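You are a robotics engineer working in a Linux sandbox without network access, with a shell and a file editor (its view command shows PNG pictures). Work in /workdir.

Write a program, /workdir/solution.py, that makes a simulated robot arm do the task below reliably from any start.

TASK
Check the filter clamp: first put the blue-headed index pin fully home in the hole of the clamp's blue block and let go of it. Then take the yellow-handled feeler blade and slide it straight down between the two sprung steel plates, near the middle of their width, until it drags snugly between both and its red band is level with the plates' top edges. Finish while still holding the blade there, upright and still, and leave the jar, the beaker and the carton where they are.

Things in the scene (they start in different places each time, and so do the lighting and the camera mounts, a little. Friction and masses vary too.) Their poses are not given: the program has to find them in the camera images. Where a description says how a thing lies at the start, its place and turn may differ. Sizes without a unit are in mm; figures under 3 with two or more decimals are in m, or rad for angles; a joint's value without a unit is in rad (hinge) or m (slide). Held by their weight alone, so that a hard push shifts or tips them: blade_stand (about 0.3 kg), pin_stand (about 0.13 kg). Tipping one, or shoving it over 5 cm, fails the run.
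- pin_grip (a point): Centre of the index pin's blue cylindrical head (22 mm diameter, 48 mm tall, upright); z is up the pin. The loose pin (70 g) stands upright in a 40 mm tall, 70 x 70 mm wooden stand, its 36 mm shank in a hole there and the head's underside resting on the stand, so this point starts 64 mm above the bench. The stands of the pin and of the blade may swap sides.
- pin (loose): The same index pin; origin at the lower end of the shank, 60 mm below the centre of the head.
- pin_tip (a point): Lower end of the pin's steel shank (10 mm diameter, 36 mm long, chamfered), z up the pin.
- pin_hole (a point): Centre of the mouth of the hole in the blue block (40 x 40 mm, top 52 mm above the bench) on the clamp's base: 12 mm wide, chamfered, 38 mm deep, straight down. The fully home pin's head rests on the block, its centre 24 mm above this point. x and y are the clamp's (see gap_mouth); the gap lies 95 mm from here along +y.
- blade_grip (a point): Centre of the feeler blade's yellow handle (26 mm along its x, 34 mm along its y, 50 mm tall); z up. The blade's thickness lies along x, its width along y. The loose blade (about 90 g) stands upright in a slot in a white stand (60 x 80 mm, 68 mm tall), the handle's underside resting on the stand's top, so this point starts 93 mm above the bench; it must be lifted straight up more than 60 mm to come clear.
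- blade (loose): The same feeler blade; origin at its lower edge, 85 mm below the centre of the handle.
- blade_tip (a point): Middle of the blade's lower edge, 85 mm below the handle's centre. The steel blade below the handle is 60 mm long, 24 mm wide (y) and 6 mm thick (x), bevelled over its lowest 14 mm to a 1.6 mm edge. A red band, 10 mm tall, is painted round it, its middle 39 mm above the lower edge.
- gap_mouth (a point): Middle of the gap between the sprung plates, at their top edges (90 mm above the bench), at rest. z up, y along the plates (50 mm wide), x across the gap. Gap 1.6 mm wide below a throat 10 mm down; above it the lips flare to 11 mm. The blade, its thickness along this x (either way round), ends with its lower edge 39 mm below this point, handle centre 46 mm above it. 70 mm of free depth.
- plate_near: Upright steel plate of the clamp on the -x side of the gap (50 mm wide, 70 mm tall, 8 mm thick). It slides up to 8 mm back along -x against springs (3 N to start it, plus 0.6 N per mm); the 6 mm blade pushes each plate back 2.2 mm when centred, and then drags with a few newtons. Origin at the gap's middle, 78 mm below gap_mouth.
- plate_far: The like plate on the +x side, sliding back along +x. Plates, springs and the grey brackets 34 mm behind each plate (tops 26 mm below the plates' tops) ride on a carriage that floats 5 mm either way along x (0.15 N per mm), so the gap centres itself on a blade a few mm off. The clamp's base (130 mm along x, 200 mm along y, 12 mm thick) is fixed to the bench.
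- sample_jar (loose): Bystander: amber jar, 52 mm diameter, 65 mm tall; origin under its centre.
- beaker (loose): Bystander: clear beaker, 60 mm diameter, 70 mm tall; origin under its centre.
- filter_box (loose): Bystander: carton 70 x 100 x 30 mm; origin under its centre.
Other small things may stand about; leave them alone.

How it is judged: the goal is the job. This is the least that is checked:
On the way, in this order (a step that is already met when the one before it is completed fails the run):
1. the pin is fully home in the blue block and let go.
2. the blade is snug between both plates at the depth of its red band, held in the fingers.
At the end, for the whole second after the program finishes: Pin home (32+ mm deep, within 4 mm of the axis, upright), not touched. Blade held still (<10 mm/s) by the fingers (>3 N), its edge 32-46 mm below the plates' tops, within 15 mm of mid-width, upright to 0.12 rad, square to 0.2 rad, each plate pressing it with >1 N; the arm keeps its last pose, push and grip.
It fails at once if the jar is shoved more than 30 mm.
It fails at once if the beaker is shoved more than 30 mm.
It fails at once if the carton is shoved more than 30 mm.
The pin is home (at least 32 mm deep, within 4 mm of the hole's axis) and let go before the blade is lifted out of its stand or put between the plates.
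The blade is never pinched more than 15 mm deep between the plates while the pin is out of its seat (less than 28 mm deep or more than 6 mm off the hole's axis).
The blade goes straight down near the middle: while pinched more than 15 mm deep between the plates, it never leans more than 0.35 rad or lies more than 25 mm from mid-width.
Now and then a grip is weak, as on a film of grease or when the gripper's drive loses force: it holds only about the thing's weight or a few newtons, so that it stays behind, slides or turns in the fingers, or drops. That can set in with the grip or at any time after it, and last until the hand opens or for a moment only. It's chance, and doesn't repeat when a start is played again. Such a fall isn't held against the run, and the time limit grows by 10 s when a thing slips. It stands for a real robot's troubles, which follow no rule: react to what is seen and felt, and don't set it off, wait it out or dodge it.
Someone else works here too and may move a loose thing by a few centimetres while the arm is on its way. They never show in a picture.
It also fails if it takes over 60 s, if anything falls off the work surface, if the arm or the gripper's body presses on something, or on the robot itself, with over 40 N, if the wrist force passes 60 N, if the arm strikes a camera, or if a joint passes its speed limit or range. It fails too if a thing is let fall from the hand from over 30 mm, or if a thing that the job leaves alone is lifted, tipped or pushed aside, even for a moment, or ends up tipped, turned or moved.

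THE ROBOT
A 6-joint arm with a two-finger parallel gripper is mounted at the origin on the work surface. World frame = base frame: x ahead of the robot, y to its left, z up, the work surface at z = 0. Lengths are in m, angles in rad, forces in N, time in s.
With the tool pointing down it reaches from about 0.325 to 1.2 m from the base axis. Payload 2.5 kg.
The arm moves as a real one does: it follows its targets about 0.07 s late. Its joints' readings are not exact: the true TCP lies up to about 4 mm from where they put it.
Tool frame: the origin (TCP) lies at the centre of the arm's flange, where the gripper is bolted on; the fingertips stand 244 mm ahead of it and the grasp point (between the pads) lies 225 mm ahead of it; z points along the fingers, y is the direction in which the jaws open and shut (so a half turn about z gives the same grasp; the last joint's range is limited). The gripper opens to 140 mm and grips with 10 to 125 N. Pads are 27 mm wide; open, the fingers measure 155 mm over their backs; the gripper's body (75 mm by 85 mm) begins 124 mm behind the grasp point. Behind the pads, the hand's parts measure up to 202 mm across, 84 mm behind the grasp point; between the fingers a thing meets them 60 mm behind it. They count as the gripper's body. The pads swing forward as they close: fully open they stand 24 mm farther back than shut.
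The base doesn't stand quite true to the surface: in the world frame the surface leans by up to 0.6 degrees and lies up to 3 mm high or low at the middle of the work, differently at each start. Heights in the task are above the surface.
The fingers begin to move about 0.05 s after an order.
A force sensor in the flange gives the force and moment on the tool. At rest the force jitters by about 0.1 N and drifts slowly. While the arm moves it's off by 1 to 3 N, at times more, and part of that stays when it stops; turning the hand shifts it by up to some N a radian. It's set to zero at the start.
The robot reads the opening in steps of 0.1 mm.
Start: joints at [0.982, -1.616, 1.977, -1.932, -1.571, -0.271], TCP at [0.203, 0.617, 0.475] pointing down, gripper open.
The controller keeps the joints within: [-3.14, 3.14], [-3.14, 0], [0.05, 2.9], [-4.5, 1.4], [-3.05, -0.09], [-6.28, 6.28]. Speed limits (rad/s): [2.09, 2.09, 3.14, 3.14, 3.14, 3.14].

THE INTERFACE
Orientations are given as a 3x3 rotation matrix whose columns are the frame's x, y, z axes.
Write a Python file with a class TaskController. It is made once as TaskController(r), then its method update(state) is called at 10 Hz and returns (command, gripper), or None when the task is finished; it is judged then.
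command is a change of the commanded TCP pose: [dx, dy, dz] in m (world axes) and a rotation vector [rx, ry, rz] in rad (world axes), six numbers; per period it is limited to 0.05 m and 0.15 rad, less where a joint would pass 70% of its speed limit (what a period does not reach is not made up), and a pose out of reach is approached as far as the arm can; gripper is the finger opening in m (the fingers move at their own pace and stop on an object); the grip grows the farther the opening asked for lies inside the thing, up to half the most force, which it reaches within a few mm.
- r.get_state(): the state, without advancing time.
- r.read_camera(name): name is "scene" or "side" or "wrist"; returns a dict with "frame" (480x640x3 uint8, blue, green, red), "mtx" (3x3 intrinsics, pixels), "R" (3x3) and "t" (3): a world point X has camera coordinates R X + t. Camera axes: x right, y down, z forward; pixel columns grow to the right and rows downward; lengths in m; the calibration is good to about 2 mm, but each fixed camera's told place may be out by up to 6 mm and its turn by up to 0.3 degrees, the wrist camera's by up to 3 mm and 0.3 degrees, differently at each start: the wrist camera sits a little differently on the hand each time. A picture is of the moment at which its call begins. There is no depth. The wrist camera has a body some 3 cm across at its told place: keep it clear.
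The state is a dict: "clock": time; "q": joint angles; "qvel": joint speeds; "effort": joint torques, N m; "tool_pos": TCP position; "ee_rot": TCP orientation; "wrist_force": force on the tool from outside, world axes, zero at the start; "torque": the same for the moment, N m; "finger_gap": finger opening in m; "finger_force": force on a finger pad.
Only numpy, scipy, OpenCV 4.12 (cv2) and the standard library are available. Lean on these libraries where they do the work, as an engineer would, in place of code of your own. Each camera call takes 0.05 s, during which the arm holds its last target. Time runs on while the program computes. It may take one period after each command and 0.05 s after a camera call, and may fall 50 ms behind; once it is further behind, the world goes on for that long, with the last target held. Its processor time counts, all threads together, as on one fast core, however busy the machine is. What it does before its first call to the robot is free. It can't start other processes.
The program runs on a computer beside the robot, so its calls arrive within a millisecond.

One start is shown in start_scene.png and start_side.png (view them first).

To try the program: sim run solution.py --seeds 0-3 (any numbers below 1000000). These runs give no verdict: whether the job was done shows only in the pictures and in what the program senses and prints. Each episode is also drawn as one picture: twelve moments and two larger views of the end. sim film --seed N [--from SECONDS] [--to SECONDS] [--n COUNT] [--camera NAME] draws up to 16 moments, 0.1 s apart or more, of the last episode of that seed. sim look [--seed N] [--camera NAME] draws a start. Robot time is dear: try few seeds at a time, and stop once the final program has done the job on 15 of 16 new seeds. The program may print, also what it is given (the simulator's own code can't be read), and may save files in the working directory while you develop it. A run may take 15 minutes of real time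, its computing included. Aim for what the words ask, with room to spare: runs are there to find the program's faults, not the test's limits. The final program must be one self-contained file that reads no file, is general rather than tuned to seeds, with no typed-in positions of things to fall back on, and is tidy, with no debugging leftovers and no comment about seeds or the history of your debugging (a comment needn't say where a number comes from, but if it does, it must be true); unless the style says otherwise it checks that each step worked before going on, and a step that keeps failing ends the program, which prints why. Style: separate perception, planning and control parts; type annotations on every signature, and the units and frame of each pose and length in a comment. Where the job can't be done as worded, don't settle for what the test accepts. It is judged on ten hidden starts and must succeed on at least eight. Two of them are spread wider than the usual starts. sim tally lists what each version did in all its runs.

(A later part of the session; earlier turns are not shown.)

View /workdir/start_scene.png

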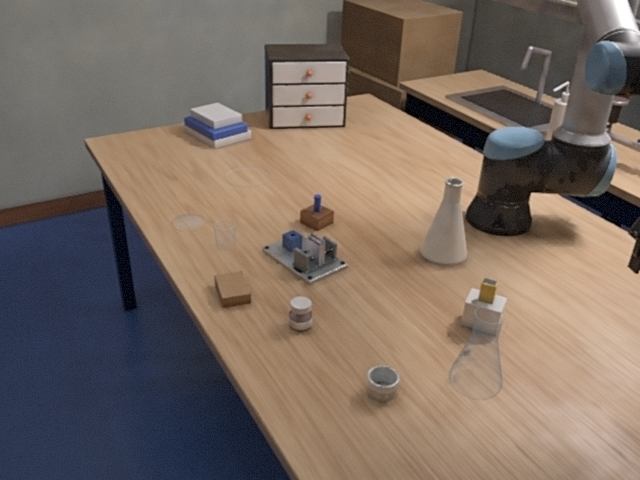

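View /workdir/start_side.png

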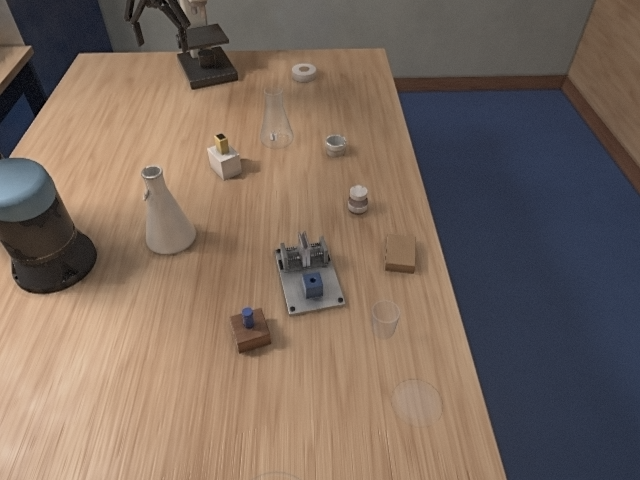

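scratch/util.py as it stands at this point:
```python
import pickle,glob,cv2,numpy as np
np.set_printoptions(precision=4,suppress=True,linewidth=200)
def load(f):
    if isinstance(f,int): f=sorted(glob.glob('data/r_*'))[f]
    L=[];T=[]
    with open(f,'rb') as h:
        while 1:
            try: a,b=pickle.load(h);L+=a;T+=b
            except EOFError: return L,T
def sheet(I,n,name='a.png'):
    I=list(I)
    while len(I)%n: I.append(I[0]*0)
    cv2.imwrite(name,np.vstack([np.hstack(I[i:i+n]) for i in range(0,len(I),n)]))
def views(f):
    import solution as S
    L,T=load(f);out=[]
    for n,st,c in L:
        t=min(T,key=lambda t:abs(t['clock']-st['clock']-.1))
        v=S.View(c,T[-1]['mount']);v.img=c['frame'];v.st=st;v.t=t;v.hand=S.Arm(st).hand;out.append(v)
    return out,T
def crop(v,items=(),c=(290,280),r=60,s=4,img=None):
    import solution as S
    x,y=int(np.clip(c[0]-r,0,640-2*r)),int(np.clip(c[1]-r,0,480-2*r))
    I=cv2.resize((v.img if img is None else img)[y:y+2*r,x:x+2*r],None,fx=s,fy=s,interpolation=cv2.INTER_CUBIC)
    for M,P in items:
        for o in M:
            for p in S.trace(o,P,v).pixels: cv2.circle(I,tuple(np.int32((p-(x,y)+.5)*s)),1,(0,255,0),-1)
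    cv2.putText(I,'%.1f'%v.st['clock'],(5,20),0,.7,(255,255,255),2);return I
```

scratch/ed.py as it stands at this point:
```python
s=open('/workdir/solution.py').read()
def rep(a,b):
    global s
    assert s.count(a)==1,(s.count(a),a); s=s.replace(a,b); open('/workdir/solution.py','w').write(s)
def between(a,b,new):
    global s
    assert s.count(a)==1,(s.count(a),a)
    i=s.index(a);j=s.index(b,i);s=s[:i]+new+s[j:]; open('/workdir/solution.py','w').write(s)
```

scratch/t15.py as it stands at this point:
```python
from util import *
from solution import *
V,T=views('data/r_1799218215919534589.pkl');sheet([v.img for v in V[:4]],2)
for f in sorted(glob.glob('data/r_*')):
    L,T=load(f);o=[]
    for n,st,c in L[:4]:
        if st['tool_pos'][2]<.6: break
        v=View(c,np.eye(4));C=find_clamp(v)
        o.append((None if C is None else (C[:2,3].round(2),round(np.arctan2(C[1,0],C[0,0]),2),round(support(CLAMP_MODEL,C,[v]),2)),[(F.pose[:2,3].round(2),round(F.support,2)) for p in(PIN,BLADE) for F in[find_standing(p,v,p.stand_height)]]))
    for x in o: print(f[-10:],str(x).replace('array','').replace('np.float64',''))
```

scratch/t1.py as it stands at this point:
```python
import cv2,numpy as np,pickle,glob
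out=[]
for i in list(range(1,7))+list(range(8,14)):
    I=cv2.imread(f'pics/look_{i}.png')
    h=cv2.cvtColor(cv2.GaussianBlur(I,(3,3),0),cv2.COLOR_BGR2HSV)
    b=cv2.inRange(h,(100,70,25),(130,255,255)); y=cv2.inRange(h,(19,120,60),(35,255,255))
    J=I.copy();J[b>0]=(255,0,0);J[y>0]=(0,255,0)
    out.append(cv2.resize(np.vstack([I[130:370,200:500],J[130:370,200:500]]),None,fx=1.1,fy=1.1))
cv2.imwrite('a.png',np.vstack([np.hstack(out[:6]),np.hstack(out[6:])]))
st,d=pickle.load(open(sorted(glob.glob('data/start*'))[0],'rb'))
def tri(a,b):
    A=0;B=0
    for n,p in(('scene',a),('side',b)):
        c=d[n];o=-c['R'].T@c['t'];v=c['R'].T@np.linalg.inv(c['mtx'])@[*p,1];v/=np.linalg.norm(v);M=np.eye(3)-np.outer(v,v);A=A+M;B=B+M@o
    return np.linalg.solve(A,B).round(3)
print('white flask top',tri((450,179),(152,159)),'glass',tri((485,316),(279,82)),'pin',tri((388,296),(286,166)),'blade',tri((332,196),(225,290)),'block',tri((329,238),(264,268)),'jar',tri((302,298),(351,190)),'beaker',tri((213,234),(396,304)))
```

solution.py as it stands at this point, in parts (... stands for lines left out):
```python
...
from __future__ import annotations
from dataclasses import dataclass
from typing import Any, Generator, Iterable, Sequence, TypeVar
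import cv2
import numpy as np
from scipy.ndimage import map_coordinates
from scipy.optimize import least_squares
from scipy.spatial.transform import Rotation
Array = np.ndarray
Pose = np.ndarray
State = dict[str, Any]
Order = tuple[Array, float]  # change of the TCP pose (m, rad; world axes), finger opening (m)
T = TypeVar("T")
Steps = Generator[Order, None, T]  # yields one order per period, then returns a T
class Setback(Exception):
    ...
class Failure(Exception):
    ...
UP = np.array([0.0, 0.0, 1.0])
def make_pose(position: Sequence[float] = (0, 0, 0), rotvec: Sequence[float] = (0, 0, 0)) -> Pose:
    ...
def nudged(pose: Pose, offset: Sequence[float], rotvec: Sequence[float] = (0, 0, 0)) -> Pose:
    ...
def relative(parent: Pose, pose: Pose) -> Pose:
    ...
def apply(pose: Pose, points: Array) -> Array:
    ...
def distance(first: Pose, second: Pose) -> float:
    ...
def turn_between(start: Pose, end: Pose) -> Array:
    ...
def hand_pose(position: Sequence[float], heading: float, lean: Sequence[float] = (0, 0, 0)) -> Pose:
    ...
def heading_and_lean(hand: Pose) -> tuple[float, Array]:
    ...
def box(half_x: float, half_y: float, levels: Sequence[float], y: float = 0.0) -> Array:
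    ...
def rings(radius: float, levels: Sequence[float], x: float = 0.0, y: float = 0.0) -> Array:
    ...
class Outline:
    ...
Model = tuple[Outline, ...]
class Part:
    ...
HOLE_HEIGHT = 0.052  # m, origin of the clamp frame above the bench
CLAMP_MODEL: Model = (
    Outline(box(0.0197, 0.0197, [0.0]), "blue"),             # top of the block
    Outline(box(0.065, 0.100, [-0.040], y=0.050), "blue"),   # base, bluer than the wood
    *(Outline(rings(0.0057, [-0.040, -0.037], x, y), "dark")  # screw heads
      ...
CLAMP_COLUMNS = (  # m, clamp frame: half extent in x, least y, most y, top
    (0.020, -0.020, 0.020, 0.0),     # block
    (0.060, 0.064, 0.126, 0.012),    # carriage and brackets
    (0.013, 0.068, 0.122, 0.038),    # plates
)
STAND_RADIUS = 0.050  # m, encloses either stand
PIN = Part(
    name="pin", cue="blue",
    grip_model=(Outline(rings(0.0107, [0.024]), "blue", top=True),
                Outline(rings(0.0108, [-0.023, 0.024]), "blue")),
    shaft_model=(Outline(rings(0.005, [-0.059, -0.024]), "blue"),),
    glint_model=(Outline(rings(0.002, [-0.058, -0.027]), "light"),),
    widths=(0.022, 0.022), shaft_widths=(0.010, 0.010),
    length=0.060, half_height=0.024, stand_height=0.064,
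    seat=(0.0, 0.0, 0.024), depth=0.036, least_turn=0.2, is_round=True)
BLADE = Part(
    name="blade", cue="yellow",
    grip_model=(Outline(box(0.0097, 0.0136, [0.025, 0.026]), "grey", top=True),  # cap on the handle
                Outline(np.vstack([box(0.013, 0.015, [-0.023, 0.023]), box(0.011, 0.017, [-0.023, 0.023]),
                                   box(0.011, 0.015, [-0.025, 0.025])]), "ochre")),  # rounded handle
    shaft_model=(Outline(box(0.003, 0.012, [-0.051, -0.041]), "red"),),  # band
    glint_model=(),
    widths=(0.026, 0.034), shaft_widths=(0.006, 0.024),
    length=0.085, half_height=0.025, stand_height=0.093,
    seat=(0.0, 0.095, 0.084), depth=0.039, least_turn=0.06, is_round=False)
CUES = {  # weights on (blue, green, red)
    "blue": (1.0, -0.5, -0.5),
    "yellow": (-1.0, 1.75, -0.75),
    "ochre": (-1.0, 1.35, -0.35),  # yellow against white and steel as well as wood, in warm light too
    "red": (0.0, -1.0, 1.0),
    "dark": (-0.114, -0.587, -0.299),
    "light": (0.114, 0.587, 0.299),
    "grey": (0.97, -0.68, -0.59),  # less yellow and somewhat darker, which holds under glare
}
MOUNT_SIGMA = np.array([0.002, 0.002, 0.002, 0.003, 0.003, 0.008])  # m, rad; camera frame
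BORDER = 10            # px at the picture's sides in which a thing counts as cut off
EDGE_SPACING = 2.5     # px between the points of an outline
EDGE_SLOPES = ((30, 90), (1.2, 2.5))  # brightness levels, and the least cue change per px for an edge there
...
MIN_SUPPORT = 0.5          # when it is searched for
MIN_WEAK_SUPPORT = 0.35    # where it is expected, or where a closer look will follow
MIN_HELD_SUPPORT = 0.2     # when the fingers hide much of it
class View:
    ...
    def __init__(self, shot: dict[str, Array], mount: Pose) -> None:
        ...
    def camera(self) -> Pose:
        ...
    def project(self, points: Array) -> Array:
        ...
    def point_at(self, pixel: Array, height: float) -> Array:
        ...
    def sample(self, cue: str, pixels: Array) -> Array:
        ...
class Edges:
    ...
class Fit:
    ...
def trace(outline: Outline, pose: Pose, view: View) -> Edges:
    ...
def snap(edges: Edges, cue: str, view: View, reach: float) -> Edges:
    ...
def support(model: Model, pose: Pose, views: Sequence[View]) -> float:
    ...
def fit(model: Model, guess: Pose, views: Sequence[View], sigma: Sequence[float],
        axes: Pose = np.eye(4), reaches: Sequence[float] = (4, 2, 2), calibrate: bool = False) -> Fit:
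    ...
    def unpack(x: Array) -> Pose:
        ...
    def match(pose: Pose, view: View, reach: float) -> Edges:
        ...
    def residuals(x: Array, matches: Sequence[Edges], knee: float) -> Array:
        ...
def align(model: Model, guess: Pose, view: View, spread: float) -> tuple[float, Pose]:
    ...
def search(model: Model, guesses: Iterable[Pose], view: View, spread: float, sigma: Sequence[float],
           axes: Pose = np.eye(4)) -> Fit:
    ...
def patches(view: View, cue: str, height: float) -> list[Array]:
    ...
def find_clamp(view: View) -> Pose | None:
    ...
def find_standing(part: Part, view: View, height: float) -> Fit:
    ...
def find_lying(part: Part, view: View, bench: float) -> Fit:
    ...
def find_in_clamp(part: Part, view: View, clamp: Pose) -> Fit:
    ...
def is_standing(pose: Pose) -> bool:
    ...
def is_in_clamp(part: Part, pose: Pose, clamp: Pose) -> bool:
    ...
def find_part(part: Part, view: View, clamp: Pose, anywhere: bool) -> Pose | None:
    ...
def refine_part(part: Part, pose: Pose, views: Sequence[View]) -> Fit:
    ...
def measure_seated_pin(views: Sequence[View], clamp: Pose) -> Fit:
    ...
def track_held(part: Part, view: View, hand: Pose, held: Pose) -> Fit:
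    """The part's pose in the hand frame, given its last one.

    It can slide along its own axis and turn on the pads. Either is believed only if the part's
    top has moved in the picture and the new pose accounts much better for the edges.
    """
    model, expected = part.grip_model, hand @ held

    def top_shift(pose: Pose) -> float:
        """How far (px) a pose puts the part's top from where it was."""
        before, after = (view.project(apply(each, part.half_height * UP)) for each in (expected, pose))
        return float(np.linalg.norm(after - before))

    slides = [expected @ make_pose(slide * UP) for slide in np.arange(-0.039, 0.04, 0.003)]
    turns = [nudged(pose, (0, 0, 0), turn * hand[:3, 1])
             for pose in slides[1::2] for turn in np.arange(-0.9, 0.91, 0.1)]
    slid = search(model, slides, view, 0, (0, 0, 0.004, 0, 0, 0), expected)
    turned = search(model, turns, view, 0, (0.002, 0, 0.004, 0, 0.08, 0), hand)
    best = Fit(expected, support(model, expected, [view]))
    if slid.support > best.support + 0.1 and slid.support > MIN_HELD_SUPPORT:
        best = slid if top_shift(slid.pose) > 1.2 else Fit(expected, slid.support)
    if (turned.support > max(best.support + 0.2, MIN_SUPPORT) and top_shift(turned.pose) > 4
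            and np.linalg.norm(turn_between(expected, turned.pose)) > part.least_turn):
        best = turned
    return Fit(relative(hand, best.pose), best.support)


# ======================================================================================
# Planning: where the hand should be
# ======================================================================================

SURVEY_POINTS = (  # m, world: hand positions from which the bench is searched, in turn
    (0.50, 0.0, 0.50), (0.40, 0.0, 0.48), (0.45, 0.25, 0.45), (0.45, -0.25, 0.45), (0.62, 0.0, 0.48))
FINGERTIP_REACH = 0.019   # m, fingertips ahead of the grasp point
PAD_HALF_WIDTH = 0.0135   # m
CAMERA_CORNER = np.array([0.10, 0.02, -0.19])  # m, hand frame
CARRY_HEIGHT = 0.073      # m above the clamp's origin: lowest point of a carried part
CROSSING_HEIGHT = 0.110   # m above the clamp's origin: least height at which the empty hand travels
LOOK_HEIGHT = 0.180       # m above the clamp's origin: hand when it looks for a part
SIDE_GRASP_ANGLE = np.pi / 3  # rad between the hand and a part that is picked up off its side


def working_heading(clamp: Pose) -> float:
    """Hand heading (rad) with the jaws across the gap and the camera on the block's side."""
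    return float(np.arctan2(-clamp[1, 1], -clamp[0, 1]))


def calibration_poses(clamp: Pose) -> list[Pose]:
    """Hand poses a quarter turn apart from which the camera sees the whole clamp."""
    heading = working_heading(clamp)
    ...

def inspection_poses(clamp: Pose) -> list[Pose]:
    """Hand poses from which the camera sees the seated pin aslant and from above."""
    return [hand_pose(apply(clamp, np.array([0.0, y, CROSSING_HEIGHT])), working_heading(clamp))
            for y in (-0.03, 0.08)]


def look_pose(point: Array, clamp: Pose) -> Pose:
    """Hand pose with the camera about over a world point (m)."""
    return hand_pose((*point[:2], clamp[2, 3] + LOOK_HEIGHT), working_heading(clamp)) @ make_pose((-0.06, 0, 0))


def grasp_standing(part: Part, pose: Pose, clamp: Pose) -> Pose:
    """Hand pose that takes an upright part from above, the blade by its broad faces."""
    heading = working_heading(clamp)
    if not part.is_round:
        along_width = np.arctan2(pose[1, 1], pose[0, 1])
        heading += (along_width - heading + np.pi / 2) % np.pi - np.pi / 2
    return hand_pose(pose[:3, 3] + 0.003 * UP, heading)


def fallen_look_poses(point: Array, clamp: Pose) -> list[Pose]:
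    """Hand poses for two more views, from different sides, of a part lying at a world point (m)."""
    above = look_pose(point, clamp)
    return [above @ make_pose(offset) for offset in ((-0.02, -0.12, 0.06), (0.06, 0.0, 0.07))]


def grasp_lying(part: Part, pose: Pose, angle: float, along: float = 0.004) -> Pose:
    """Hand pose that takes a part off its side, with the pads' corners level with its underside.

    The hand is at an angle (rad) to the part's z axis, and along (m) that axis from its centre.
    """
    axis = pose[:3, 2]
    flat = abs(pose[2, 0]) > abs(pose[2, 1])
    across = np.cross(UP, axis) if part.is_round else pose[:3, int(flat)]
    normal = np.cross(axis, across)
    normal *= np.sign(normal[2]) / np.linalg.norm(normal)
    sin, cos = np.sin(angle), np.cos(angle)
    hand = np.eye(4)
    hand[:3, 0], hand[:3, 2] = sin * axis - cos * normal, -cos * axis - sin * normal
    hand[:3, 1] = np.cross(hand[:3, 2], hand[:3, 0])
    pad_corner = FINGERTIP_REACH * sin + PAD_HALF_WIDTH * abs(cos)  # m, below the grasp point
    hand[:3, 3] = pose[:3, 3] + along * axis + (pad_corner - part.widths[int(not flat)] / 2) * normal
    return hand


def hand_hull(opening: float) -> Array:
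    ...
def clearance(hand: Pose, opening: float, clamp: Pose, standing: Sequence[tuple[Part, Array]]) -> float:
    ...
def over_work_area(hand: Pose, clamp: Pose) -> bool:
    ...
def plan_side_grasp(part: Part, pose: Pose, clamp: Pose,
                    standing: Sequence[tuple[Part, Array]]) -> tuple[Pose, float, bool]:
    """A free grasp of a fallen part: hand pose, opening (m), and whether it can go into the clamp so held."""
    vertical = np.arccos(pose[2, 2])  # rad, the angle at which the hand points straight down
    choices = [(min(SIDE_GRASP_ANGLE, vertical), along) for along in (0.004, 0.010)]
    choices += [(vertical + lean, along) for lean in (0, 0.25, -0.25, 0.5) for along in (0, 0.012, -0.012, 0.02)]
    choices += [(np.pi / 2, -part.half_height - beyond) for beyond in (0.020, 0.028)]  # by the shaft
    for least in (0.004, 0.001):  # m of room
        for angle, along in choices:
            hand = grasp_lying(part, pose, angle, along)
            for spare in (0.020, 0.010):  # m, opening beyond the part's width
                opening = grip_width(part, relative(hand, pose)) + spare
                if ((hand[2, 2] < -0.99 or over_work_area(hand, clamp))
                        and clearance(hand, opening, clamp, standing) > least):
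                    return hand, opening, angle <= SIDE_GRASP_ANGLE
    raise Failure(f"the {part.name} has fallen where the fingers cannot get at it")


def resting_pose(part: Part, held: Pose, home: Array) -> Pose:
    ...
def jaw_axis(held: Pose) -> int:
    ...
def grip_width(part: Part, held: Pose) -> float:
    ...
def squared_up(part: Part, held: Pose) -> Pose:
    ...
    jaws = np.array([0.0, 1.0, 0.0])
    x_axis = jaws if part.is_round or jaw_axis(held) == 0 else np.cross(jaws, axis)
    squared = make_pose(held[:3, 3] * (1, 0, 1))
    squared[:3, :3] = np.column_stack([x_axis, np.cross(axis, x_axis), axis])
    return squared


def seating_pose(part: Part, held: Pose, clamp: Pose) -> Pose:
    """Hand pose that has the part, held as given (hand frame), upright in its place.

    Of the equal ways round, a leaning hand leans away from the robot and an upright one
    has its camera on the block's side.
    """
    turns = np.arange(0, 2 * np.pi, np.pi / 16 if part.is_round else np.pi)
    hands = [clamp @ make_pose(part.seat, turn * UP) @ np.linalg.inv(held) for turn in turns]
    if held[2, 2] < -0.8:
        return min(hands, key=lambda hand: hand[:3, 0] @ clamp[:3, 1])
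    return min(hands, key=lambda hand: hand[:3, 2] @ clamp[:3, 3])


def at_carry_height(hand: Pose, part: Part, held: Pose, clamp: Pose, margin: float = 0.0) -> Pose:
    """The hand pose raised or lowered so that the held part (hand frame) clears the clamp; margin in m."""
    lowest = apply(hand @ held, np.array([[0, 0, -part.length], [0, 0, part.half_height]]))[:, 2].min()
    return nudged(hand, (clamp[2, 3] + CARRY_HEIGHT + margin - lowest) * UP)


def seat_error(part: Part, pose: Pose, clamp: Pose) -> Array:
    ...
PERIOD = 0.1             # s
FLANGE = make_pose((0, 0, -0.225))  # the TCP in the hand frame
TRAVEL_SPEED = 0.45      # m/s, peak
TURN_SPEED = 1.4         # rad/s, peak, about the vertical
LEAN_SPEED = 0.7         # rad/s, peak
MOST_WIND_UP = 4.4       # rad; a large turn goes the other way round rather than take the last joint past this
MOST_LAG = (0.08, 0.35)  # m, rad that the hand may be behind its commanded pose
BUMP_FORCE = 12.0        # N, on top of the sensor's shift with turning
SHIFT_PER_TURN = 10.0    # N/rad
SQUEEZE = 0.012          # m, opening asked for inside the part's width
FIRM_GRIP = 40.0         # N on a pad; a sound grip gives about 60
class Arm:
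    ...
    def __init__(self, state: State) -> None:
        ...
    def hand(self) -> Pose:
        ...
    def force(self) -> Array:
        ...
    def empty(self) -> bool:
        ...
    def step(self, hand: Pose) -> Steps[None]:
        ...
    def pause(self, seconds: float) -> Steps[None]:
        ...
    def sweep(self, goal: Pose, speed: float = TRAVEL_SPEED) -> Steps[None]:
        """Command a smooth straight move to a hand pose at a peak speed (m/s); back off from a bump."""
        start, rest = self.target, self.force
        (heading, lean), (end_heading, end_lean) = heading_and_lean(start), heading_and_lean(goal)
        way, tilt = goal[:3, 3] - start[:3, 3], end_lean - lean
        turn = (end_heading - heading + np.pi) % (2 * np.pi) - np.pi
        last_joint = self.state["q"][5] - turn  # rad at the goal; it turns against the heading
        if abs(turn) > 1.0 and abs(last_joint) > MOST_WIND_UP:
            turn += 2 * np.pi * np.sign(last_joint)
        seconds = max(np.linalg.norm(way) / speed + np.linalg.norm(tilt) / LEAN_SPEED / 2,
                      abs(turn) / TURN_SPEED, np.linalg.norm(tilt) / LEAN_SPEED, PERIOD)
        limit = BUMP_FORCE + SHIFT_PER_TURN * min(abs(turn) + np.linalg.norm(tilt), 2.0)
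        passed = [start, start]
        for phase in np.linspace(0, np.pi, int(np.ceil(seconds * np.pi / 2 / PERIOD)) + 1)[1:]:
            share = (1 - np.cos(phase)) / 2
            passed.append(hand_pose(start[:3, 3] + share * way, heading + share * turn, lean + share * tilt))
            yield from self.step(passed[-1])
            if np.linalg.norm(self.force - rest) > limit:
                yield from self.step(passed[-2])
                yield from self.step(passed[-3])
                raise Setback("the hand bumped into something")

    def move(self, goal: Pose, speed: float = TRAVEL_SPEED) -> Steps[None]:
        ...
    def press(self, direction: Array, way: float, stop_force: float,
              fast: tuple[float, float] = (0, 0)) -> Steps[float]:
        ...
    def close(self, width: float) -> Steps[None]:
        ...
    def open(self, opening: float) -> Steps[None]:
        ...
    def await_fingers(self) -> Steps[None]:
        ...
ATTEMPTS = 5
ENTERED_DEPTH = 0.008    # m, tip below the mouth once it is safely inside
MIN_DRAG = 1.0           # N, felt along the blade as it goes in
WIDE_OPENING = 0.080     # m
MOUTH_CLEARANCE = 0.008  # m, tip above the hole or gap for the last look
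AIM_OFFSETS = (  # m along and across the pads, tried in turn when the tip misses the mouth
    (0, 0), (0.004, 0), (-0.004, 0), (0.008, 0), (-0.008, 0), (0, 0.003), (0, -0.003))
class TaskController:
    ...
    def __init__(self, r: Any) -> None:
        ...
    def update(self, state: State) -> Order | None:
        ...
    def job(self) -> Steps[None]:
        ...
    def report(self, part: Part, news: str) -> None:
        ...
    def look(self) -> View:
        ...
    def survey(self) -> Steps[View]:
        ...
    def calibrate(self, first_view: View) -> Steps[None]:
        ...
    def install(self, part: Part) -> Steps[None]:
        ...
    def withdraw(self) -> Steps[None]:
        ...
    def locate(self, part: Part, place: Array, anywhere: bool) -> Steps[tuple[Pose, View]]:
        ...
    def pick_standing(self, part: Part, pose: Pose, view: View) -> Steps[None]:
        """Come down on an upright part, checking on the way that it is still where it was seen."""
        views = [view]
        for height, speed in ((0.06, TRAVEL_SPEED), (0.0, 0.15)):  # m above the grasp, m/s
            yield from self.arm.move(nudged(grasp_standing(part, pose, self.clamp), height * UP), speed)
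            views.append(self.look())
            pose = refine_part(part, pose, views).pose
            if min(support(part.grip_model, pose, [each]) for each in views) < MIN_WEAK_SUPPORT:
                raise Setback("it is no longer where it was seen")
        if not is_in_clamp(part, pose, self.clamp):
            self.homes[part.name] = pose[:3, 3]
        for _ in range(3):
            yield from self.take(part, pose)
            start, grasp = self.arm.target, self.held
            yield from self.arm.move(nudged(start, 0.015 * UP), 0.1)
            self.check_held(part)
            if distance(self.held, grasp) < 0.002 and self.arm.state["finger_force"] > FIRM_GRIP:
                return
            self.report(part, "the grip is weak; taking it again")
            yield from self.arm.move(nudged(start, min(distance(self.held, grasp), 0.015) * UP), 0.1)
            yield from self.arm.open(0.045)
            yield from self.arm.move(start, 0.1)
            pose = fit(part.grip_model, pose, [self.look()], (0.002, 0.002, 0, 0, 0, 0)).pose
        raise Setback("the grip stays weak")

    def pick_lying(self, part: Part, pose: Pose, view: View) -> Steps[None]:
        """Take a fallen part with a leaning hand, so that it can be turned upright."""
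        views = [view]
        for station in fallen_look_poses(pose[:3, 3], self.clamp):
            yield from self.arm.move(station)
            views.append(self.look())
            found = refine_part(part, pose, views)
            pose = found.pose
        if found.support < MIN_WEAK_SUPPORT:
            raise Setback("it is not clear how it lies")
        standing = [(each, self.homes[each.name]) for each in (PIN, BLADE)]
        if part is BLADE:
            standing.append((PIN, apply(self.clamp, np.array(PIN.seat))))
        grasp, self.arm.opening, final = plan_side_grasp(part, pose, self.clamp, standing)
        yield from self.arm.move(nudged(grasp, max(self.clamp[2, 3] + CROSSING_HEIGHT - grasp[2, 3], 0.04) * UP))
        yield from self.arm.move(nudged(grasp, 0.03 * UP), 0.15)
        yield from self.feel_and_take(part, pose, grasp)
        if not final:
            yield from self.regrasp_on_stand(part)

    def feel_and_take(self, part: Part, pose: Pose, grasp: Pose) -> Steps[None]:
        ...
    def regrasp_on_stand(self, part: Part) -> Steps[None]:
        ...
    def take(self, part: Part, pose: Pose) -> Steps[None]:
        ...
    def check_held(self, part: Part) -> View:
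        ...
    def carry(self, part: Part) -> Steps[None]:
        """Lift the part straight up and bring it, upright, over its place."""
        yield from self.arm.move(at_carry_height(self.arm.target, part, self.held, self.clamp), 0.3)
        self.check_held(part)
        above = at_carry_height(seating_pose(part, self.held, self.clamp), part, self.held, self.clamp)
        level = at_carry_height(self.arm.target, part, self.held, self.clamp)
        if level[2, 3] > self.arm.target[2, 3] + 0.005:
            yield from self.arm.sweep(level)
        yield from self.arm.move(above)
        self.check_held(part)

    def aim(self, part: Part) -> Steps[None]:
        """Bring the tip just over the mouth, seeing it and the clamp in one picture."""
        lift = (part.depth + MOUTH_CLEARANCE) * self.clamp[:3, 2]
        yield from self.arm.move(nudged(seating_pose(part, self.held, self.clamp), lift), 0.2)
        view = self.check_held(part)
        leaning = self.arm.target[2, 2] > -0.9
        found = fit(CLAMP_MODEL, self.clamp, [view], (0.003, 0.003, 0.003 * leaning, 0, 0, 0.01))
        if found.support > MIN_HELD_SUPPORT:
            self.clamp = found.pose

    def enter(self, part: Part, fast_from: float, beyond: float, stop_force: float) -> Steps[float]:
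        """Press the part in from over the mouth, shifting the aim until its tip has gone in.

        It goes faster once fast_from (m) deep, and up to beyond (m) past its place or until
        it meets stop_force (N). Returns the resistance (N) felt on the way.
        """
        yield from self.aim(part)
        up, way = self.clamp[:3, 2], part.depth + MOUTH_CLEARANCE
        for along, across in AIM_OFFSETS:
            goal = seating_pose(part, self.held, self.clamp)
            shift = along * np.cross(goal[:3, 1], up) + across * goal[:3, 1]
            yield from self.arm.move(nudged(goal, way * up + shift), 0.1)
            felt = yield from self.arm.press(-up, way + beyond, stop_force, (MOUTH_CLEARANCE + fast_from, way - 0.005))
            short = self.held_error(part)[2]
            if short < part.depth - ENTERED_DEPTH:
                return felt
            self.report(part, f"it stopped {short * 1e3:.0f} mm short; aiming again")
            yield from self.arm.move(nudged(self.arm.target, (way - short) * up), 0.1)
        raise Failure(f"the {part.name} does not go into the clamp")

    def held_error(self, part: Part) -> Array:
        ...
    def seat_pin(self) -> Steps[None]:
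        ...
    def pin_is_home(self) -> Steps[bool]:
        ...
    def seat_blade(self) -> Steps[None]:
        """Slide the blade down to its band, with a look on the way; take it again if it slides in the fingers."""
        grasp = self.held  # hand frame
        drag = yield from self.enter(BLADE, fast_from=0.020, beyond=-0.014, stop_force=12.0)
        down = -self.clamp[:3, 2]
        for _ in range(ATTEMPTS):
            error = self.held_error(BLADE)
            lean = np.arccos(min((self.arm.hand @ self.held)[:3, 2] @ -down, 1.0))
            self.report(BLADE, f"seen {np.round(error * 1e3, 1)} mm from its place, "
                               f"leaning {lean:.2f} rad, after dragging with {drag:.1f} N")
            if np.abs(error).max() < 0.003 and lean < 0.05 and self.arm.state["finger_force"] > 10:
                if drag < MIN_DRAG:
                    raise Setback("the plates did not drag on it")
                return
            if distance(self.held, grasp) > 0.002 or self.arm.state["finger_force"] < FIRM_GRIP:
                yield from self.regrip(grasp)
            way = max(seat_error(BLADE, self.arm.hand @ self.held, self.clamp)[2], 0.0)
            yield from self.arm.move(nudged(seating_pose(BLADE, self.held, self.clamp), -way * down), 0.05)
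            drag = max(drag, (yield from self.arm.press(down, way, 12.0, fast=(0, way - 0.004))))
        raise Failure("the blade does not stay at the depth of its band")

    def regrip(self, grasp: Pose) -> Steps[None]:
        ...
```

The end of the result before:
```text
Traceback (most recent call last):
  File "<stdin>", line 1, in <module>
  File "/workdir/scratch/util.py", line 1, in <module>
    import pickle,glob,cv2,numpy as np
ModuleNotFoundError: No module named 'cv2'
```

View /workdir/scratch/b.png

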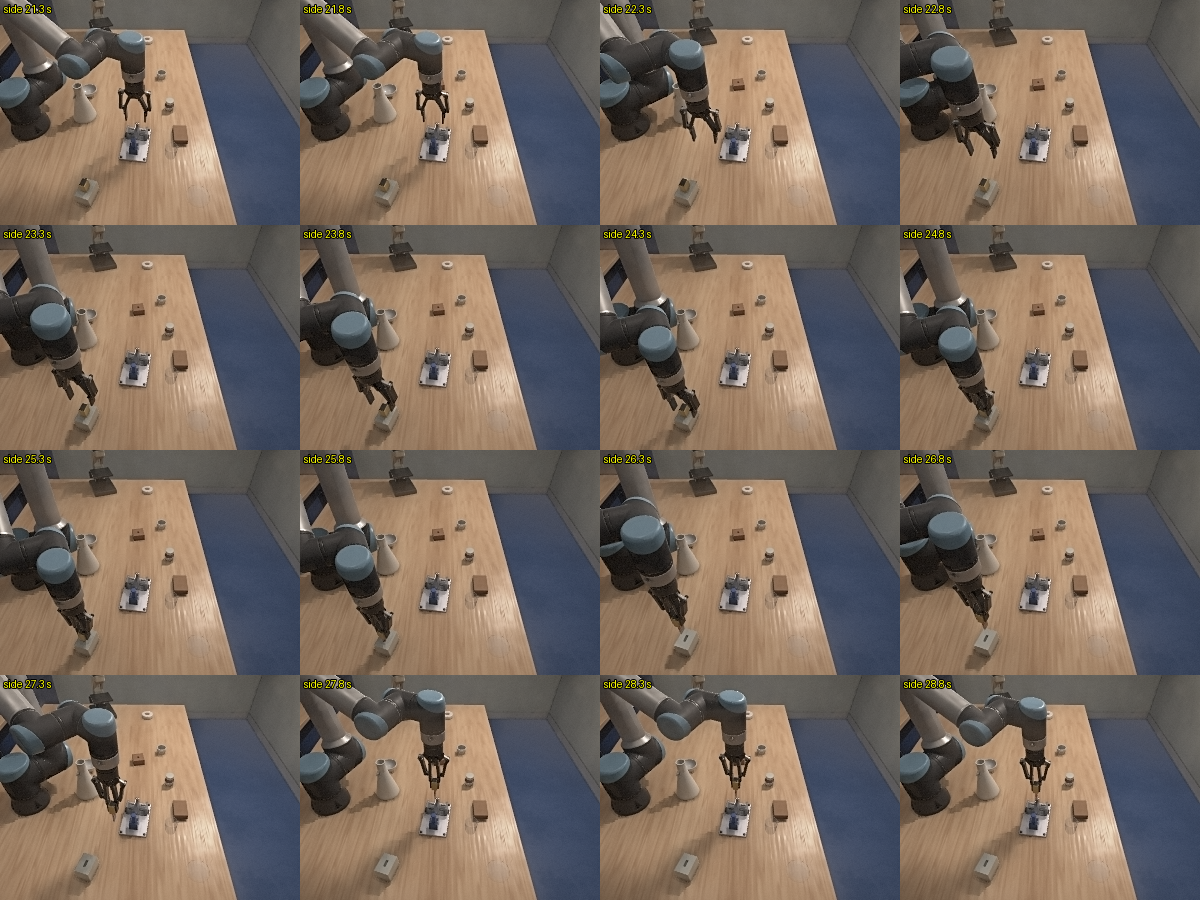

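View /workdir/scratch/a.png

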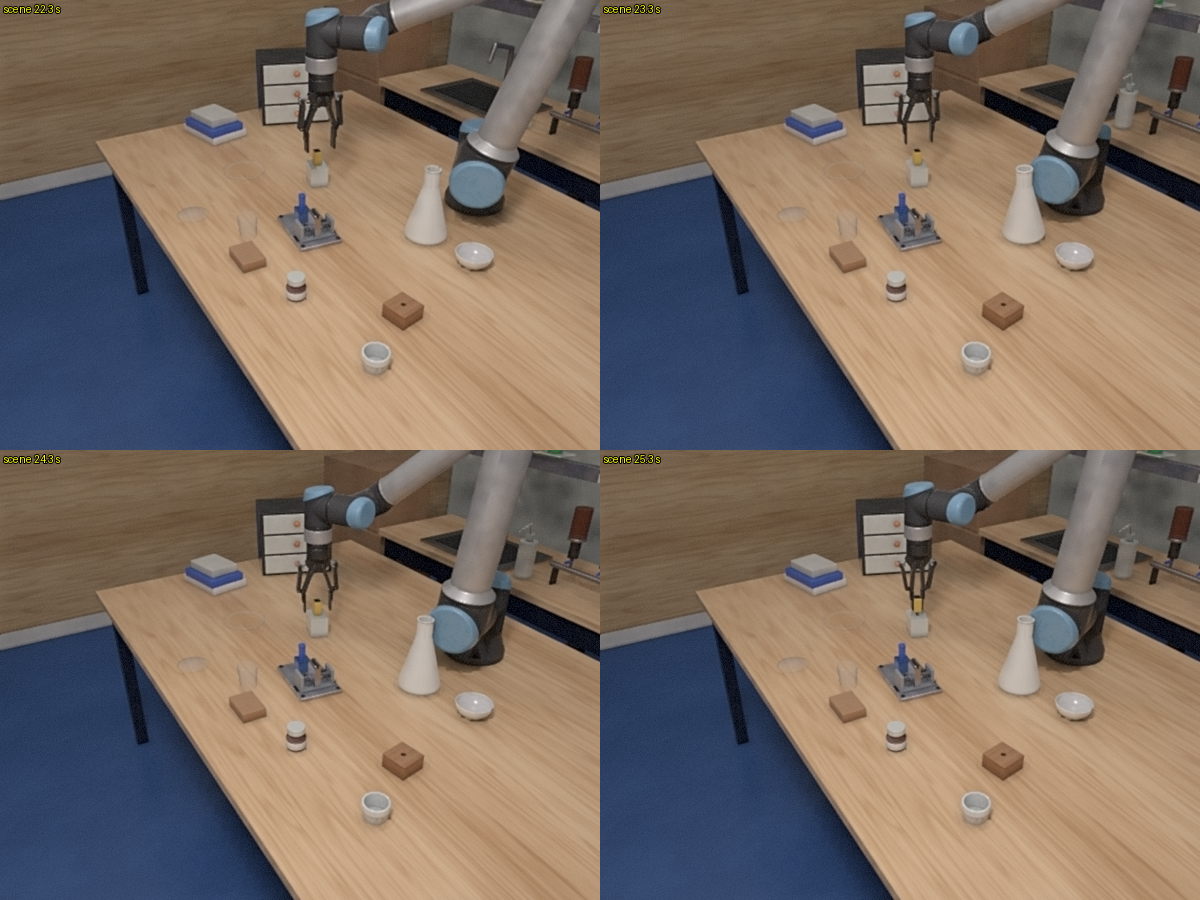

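```bash
cd /workdir/scratch; python3 - <<'E'
import cv2,numpy as np,subprocess,re,os
from util import *
os.chdir('/workdir')
rows=[]
for s,t0 in((300,23),(301,22.5),(303,23),(309,9),(311,8.5),(313,22),(315,8.5),(9,13.2)):
    def film(a,b):
        o=subprocess.run(f'sim film --seed {s} --from {a} --to {b} --n 4 --camera scene',shell=True,capture_output=True,text=True).stdout
        f=cv2.imread(re.search(r'/workdir/pics/\S+png',o).group(0));return [f[y:y+450,x:x+600] for y in(0,450) for x in(0,600)]
    ref=film(0,1)[0];c=lambda x:cv2.cvtColor(x,cv2.COLOR_BGR2GRAY)[150:260,390:470]
    rows.append(np.vstack([cv2.putText(cv2.resize(np.dstack([c(ref),c(ref),c(f)]),None,fx=3,fy=3),str(s),(5,25),0,.8,(0,255,255),2) for f in film(t0-.8,t0+1.6)]))
cv2.imwrite('scratch/a.png',np.hstack(rows))
os.chdir('scratch')
L,T=load('data/r_1799218215919534589.pkl');print('seed 9 least q1',min(t['q'][0] for t in T))
import pickle
st,d=pickle.load(open(sorted(glob.glob('data/start*'))[0],'rb'))
E
```

View /workdir/scratch/a.png

```text
seed 9 least q1 -1.0698883325554434
```

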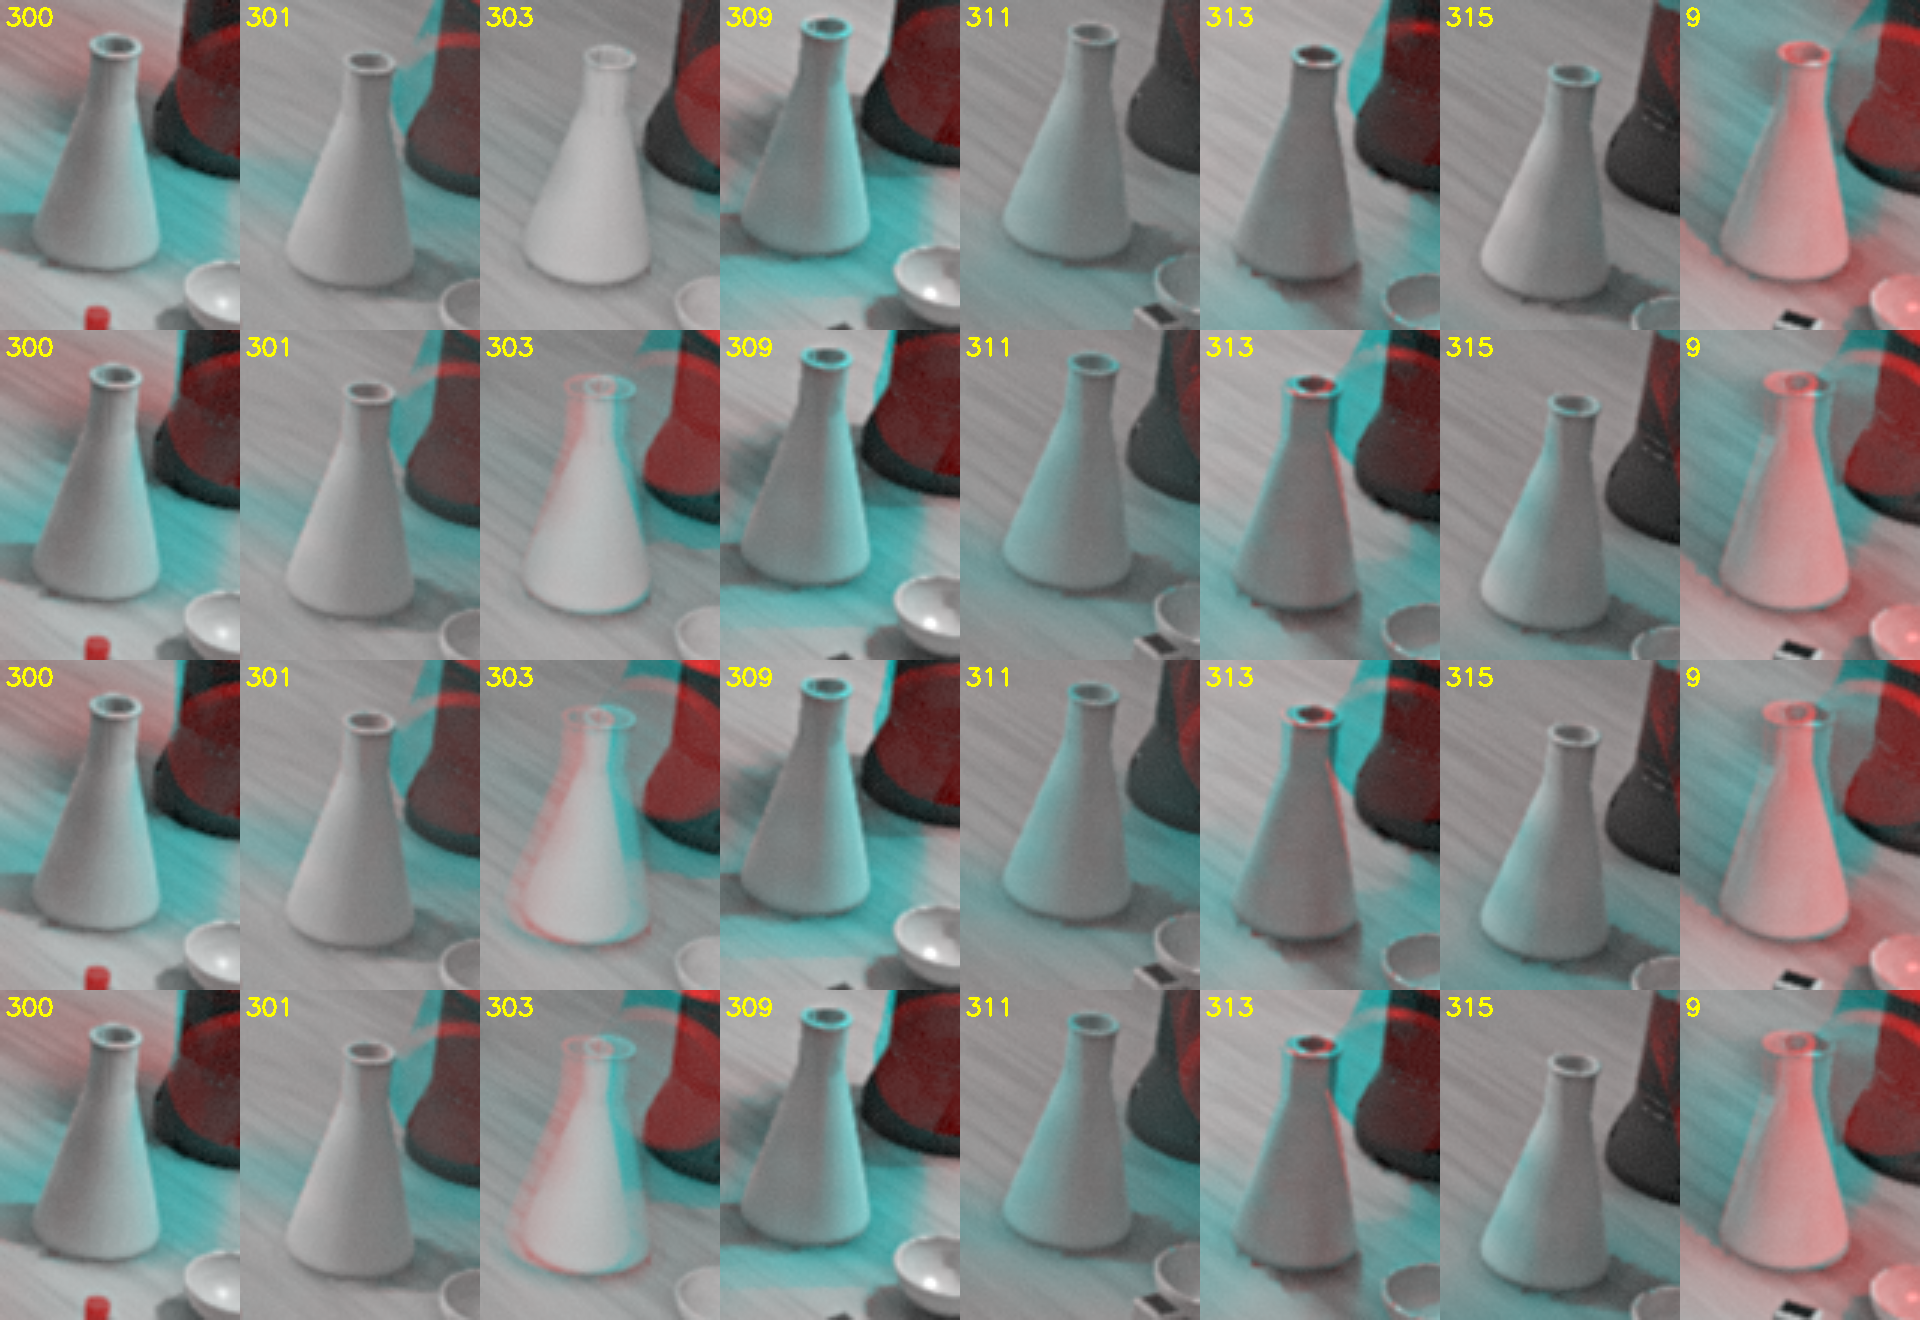

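```bash
cd /workdir; cp solution.py scratch/v19.py; cp scratch/ed.py scratch/util.py scratch/rec.py .; mkdir -p data; python3 - <<'E'
from ed import *
rep("(0.45, -0.25, 0.45)","(0.48, -0.22, 0.45)")
rep('''

def working_heading(''','''
# With the base turned further right than this (rad), the shoulder's housing swings out low
# over the bench in front of the robot, where tall things may stand.
LEAST_BASE_ANGLE = -0.84
SHOULDER_SIDE = np.array([-np.sin(LEAST_BASE_ANGLE), np.cos(LEAST_BASE_ANGLE), 0.0])  # world; the arm's left there
WRIST_CENTRE = np.array([0.0, 0.0, -0.342])  # m, hand frame: where the last two joints' axes meet
WRIST_OFFSET = 0.174      # m that the wrist centre lies to the left of the base's axis


def shoulder_room(hand: Pose) -> float:
    """How far (m) the wrist could still go to the right before the base reaches its least angle."""
    return float(apply(hand, WRIST_CENTRE) @ SHOULDER_SIDE - WRIST_OFFSET)


def is_far_right(point: Array) -> bool:
    """Whether an upright hand over a world point (m) would turn the base too far."""
    return shoulder_room(hand_pose(point, 0.0)) < 0


def spare_shoulder(hand: Pose, pivot: Array, towards: Array = SHOULDER_SIDE) -> Pose:
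    """The hand pose leant about a world point (m), towards a world direction, until the shoulder has room."""
    for angle in np.arange(0, MOST_LEAN, 0.01):
        leant = make_pose(pivot, angle * np.cross(UP, towards)) @ make_pose(-pivot) @ hand
        if shoulder_room(leant) >= 0:
            break
    return leant


def working_heading(''')
rep("SIDE_GRASP_ANGLE = np.pi / 3 ","MOST_LEAN = 0.7           # rad, of a hand that reaches for an upright part\nSIDE_GRASP_ANGLE = np.pi / 3 ")
between("def look_pose","def grasp_lying",'''def look_pose(point: Array, clamp: Pose) -> Pose:
    """Hand pose with the camera about over a world point (m)."""
    heading = np.arctan2(SHOULDER_SIDE[1], SHOULDER_SIDE[0]) if is_far_right(point) else working_heading(clamp)
    upright = hand_pose((*point[:2], clamp[2, 3] + LOOK_HEIGHT), heading) @ make_pose((-0.06, 0, 0))
    return spare_shoulder(upright, point)


def grasp_standing(part: Part, pose: Pose, clamp: Pose) -> Pose:
    """Hand pose that takes an upright part from above, the blade by its broad faces.

    Far to the right the hand leans, about the jaws' axis, and takes the blade by whichever
    faces let it lean best.
    """
    centre = pose[:3, 3]
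    heading, symmetry = working_heading(clamp), np.pi
    if is_far_right(centre):
        heading, symmetry = np.arctan2(SHOULDER_SIDE[1], SHOULDER_SIDE[0]), np.pi / 2
    if not part.is_round:
        along_width = np.arctan2(pose[1, 1], pose[0, 1])
        heading += (along_width - heading + symmetry / 2) % symmetry - symmetry / 2
    upright = hand_pose(centre, heading)
    hand = spare_shoulder(upright, centre, upright[:3, 0])
    pad_corner = -FINGERTIP_REACH * hand[2, 2] + PAD_HALF_WIDTH * abs(hand[2, 0])  # m, below the grasp point
    return nudged(hand, (pad_corner - 0.016) * UP)


def fallen_look_poses(point: Array, clamp: Pose) -> list[Pose]:
    """Hand poses for two more views, from different sides, of a part lying at a world point (m)."""
    above = look_pose(point, clamp)
    return [spare_shoulder(above @ make_pose(offset), point) for offset in ((-0.02, -0.12, 0.06), (0.06, 0.0, 0.07))]


''')
rep('''over_work_area(hand, clamp))
''','''over_work_area(hand, clamp)) and shoulder_room(hand) > -0.01
''')
between("def seating_pose","def at_carry_height",'''def seating_poses(part: Part, held: Pose, clamp: Pose) -> list[Pose]:
    """The hand poses that have the part, held as given (hand frame), upright in its place."""
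    turns = np.arange(0, 2 * np.pi, np.pi / 16 if part.is_round else np.pi)
    return [clamp @ make_pose(part.seat, turn * UP) @ np.linalg.inv(held) for turn in turns]


def best_seating_pose(part: Part, held: Pose, clamp: Pose) -> Pose:
    """Of the seating poses, one with the camera on the block's side or, if it leans, away from the robot."""
    hands = seating_poses(part, held, clamp)
    if held[2, 2] < -0.9999 and jaw_axis(held) == 0:
        return min(hands, key=lambda hand: hand[:3, 0] @ clamp[:3, 1])
    lean_side = -np.sign(held[0, 2]) or 1.0  # which way along its x the hand leans
    return min(hands, key=lambda hand: (shoulder_room(hand) < 0, -lean_side * hand[:3, 0] @ clamp[:3, 3]))


''')
rep('''    lean_side = -np.sign(held[0, 2]) or 1.0  # which way along its x the hand leans
    return min(hands, key=lambda hand: (shoulder_room(hand) < 0, -lean_side * hand[:3, 0] @ clamp[:3, 3]))''','''    return min(hands, key=lambda hand: (shoulder_room(hand) < 0, hand[:2, 2] @ clamp[:2, 3]))''')
rep("if held[2, 2] < -0.9999 and jaw_axis(held) == 0:","if held[2, 2] < -0.999:")
rep("at_carry_height(seating_pose(part","at_carry_height(best_seating_pose(part")
rep('''    def aim(self''','''    def seated_hand(self, part: Part) -> Pose:
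        """The hand pose, the same way round as now, that has the held part in its place."""
        return min(seating_poses(part, self.held, self.clamp),
                   key=lambda hand: np.linalg.norm(turn_between(self.arm.target, hand)))

    def aim(self''')
rep("nudged(seating_pose(part, self.held, self.clamp), lift)","nudged(self.seated_hand(part), lift)")
rep("goal = seating_pose(part, self.held, self.clamp)","goal = self.seated_hand(part)")
rep("nudged(seating_pose(BLADE, self.held, self.clamp), -way","nudged(self.seated_hand(BLADE), -way")
rep('''        views = [view]
        for height, speed in''','''        views = [view]
        approach = relative(pose, grasp_standing(part, pose, self.clamp))  # part frame
        for height, speed in''')
rep("nudged(grasp_standing(part, pose, self.clamp), height * UP)","nudged(pose @ approach, height * UP)")
rep('''        start, rest = self.target, self.force
''','''        if shoulder_room(goal) < -0.03:
            raise Failure("the next move would swing the shoulder out over the bench")
        start, rest = self.target, self.force
''')
s2=open('rec.py').read().replace("            if w:","            print('  [least q1] %.2f'%min(t['q'][0] for t in s.tr),{k:(v.round(3),round(np.arctan2(v[1],v[0])-np.arcsin(.174/np.hypot(*v[:2])),2)) for k,v in s.c.homes.items()})\n            if w:").replace("<.42:","<.25:");open('rec.py','w').write(s2)
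E
awk 'length>120' solution.py; python3 - <<'E'
from util import *
from solution import *
C=make_pose((.5,-.08,.052),(0,0,.3))
for p in((.46,-.25),(.44,-.27),(.375,-.323),(.37,-.38)):
  for part,yaws in((PIN,[0]),(BLADE,[-.75,0,.1,.8])):
    for y in yaws:
        P=make_pose((*p,part.stand_height),(0,0,y));g=grasp_standing(part,P,C);H=squared_up(part,relative(g,P));s=best_seating_pose(part,H,C);l=look_pose(P[:3,3],C)
        print(p,part.name,y,'jaw',jaw_axis(H),'tilt err %.3f'%relative(g,P)[1,2],*['%s h%.2f lean%.2f room%.3f|'%(n,heading_and_lean(x)[0],np.linalg.norm(heading_and_lean(x)[1]),shoulder_room(x)) for n,x in(('look',l),('grasp',g),('seat',s))])
E
```

```text
(0.46, -0.25) pin 0 jaw 0 tilt err 0.000 look h-1.27 lean0.00 room0.027| grasp h-1.27 lean0.00 room0.002| seat h-1.27 lean0.00 room0.145|
(0.46, -0.25) blade -0.75 jaw 0 tilt err 0.000 look h-1.27 lean0.00 room0.027| grasp h-2.32 lean0.00 room0.002| seat h-1.27 lean0.00 room0.185|
(0.46, -0.25) blade 0 jaw 0 tilt err 0.000 look h-1.27 lean0.00 room0.027| grasp h-1.57 lean0.00 room0.002| seat h-1.27 lean0.00 room0.185|
(0.46, -0.25) blade 0.1 jaw 0 tilt err 0.000 look h-1.27 lean0.00 room0.027| grasp h-1.47 lean0.00 room0.002| seat h-1.27 lean0.00 room0.185|
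(0.46, -0.25) blade 0.8 jaw 0 tilt err 0.000 look h-1.27 lean0.00 room0.027| grasp h-0.77 lean0.00 room0.002| seat h-1.27 lean0.00 room0.185|
(0.44, -0.27) pin 0 jaw 0 tilt err 0.000 look h0.73 lean0.17 room0.001| grasp h0.73 lean0.08 room0.001| seat h-0.09 lean0.08 room0.164|
(0.44, -0.27) blade -0.75 jaw 0 tilt err 0.000 look h0.73 lean0.18 room0.001| grasp h0.82 lean0.08 room0.001| seat h-1.27 lean0.08 room0.173|
(0.44, -0.27) blade 0 jaw 1 tilt err 0.000 look h0.73 lean0.18 room0.001| grasp h0.00 lean0.11 room0.001| seat h0.30 lean0.11 room0.219|
(0.44, -0.27) blade 0.1 jaw 1 tilt err 0.000 look h0.73 lean0.18 room0.001| grasp h0.10 lean0.10 room0.001| seat h0.30 lean0.10 room0.216|
(0.44, -0.27) blade 0.8 jaw 1 tilt err 0.000 look h0.73 lean0.18 room0.001| grasp h0.80 lean0.08 room0.001| seat h0.30 lean0.08 room0.209|
(0.375, -0.323) pin 0 jaw 0 tilt err -0.000 look h0.73 lean0.34 room0.003| grasp h0.73 lean0.33 room0.000| seat h-0.09 lean0.33 room0.220|
(0.375, -0.323) blade -0.75 jaw 0 tilt err 0.000 look h0.73 lean0.36 room0.003| grasp h0.82 lean0.33 room0.000| seat h-1.27 lean0.33 room0.138|
(0.375, -0.323) blade 0 jaw 1 tilt err 0.000 look h0.73 lean0.36 room0.003| grasp h0.00 lean0.45 room0.000| seat h0.30 lean0.45 room0.320|
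(0.375, -0.323) blade 0.1 jaw 1 tilt err 0.000 look h0.73 lean0.36 room0.003| grasp h0.10 lean0.42 room0.002| seat h0.30 lean0.42 room0.311|
(0.375, -0.323) blade 0.8 jaw 1 tilt err 0.000 look h0.73 lean0.36 room0.003| grasp h0.80 lean0.33 room0.000| seat h0.30 lean0.33 room0.285|
(0.37, -0.38) pin 0 jaw 0 tilt err 0.000 look h0.73 lean0.42 room0.001| grasp h0.73 lean0.47 room0.003| seat h-0.09 lean0.47 room0.250|
(0.37, -0.38) blade -0.75 jaw 0 tilt err -0.000 look h0.73 lean0.45 room0.003| grasp h0.82 lean0.47 room0.002| seat h-1.27 lean0.47 room0.120|
(0.37, -0.38) blade 0 jaw 1 tilt err 0.000 look h0.73 lean0.45 room0.003| grasp h0.00 lean0.65 room0.002| seat h0.30 lean0.65 room0.373|
(0.37, -0.38) blade 0.1 jaw 1 tilt err -0.000 look h0.73 lean0.45 room0.003| grasp h0.10 lean0.59 room0.002| seat h0.30 lean0.59 room0.357|
(0.37, -0.38) blade 0.8 jaw 1 tilt err 0.000 look h0.73 lean0.45 room0.003| grasp h0.80 lean0.47 room0.002| seat h0.30 lean0.47 room0.325|
```

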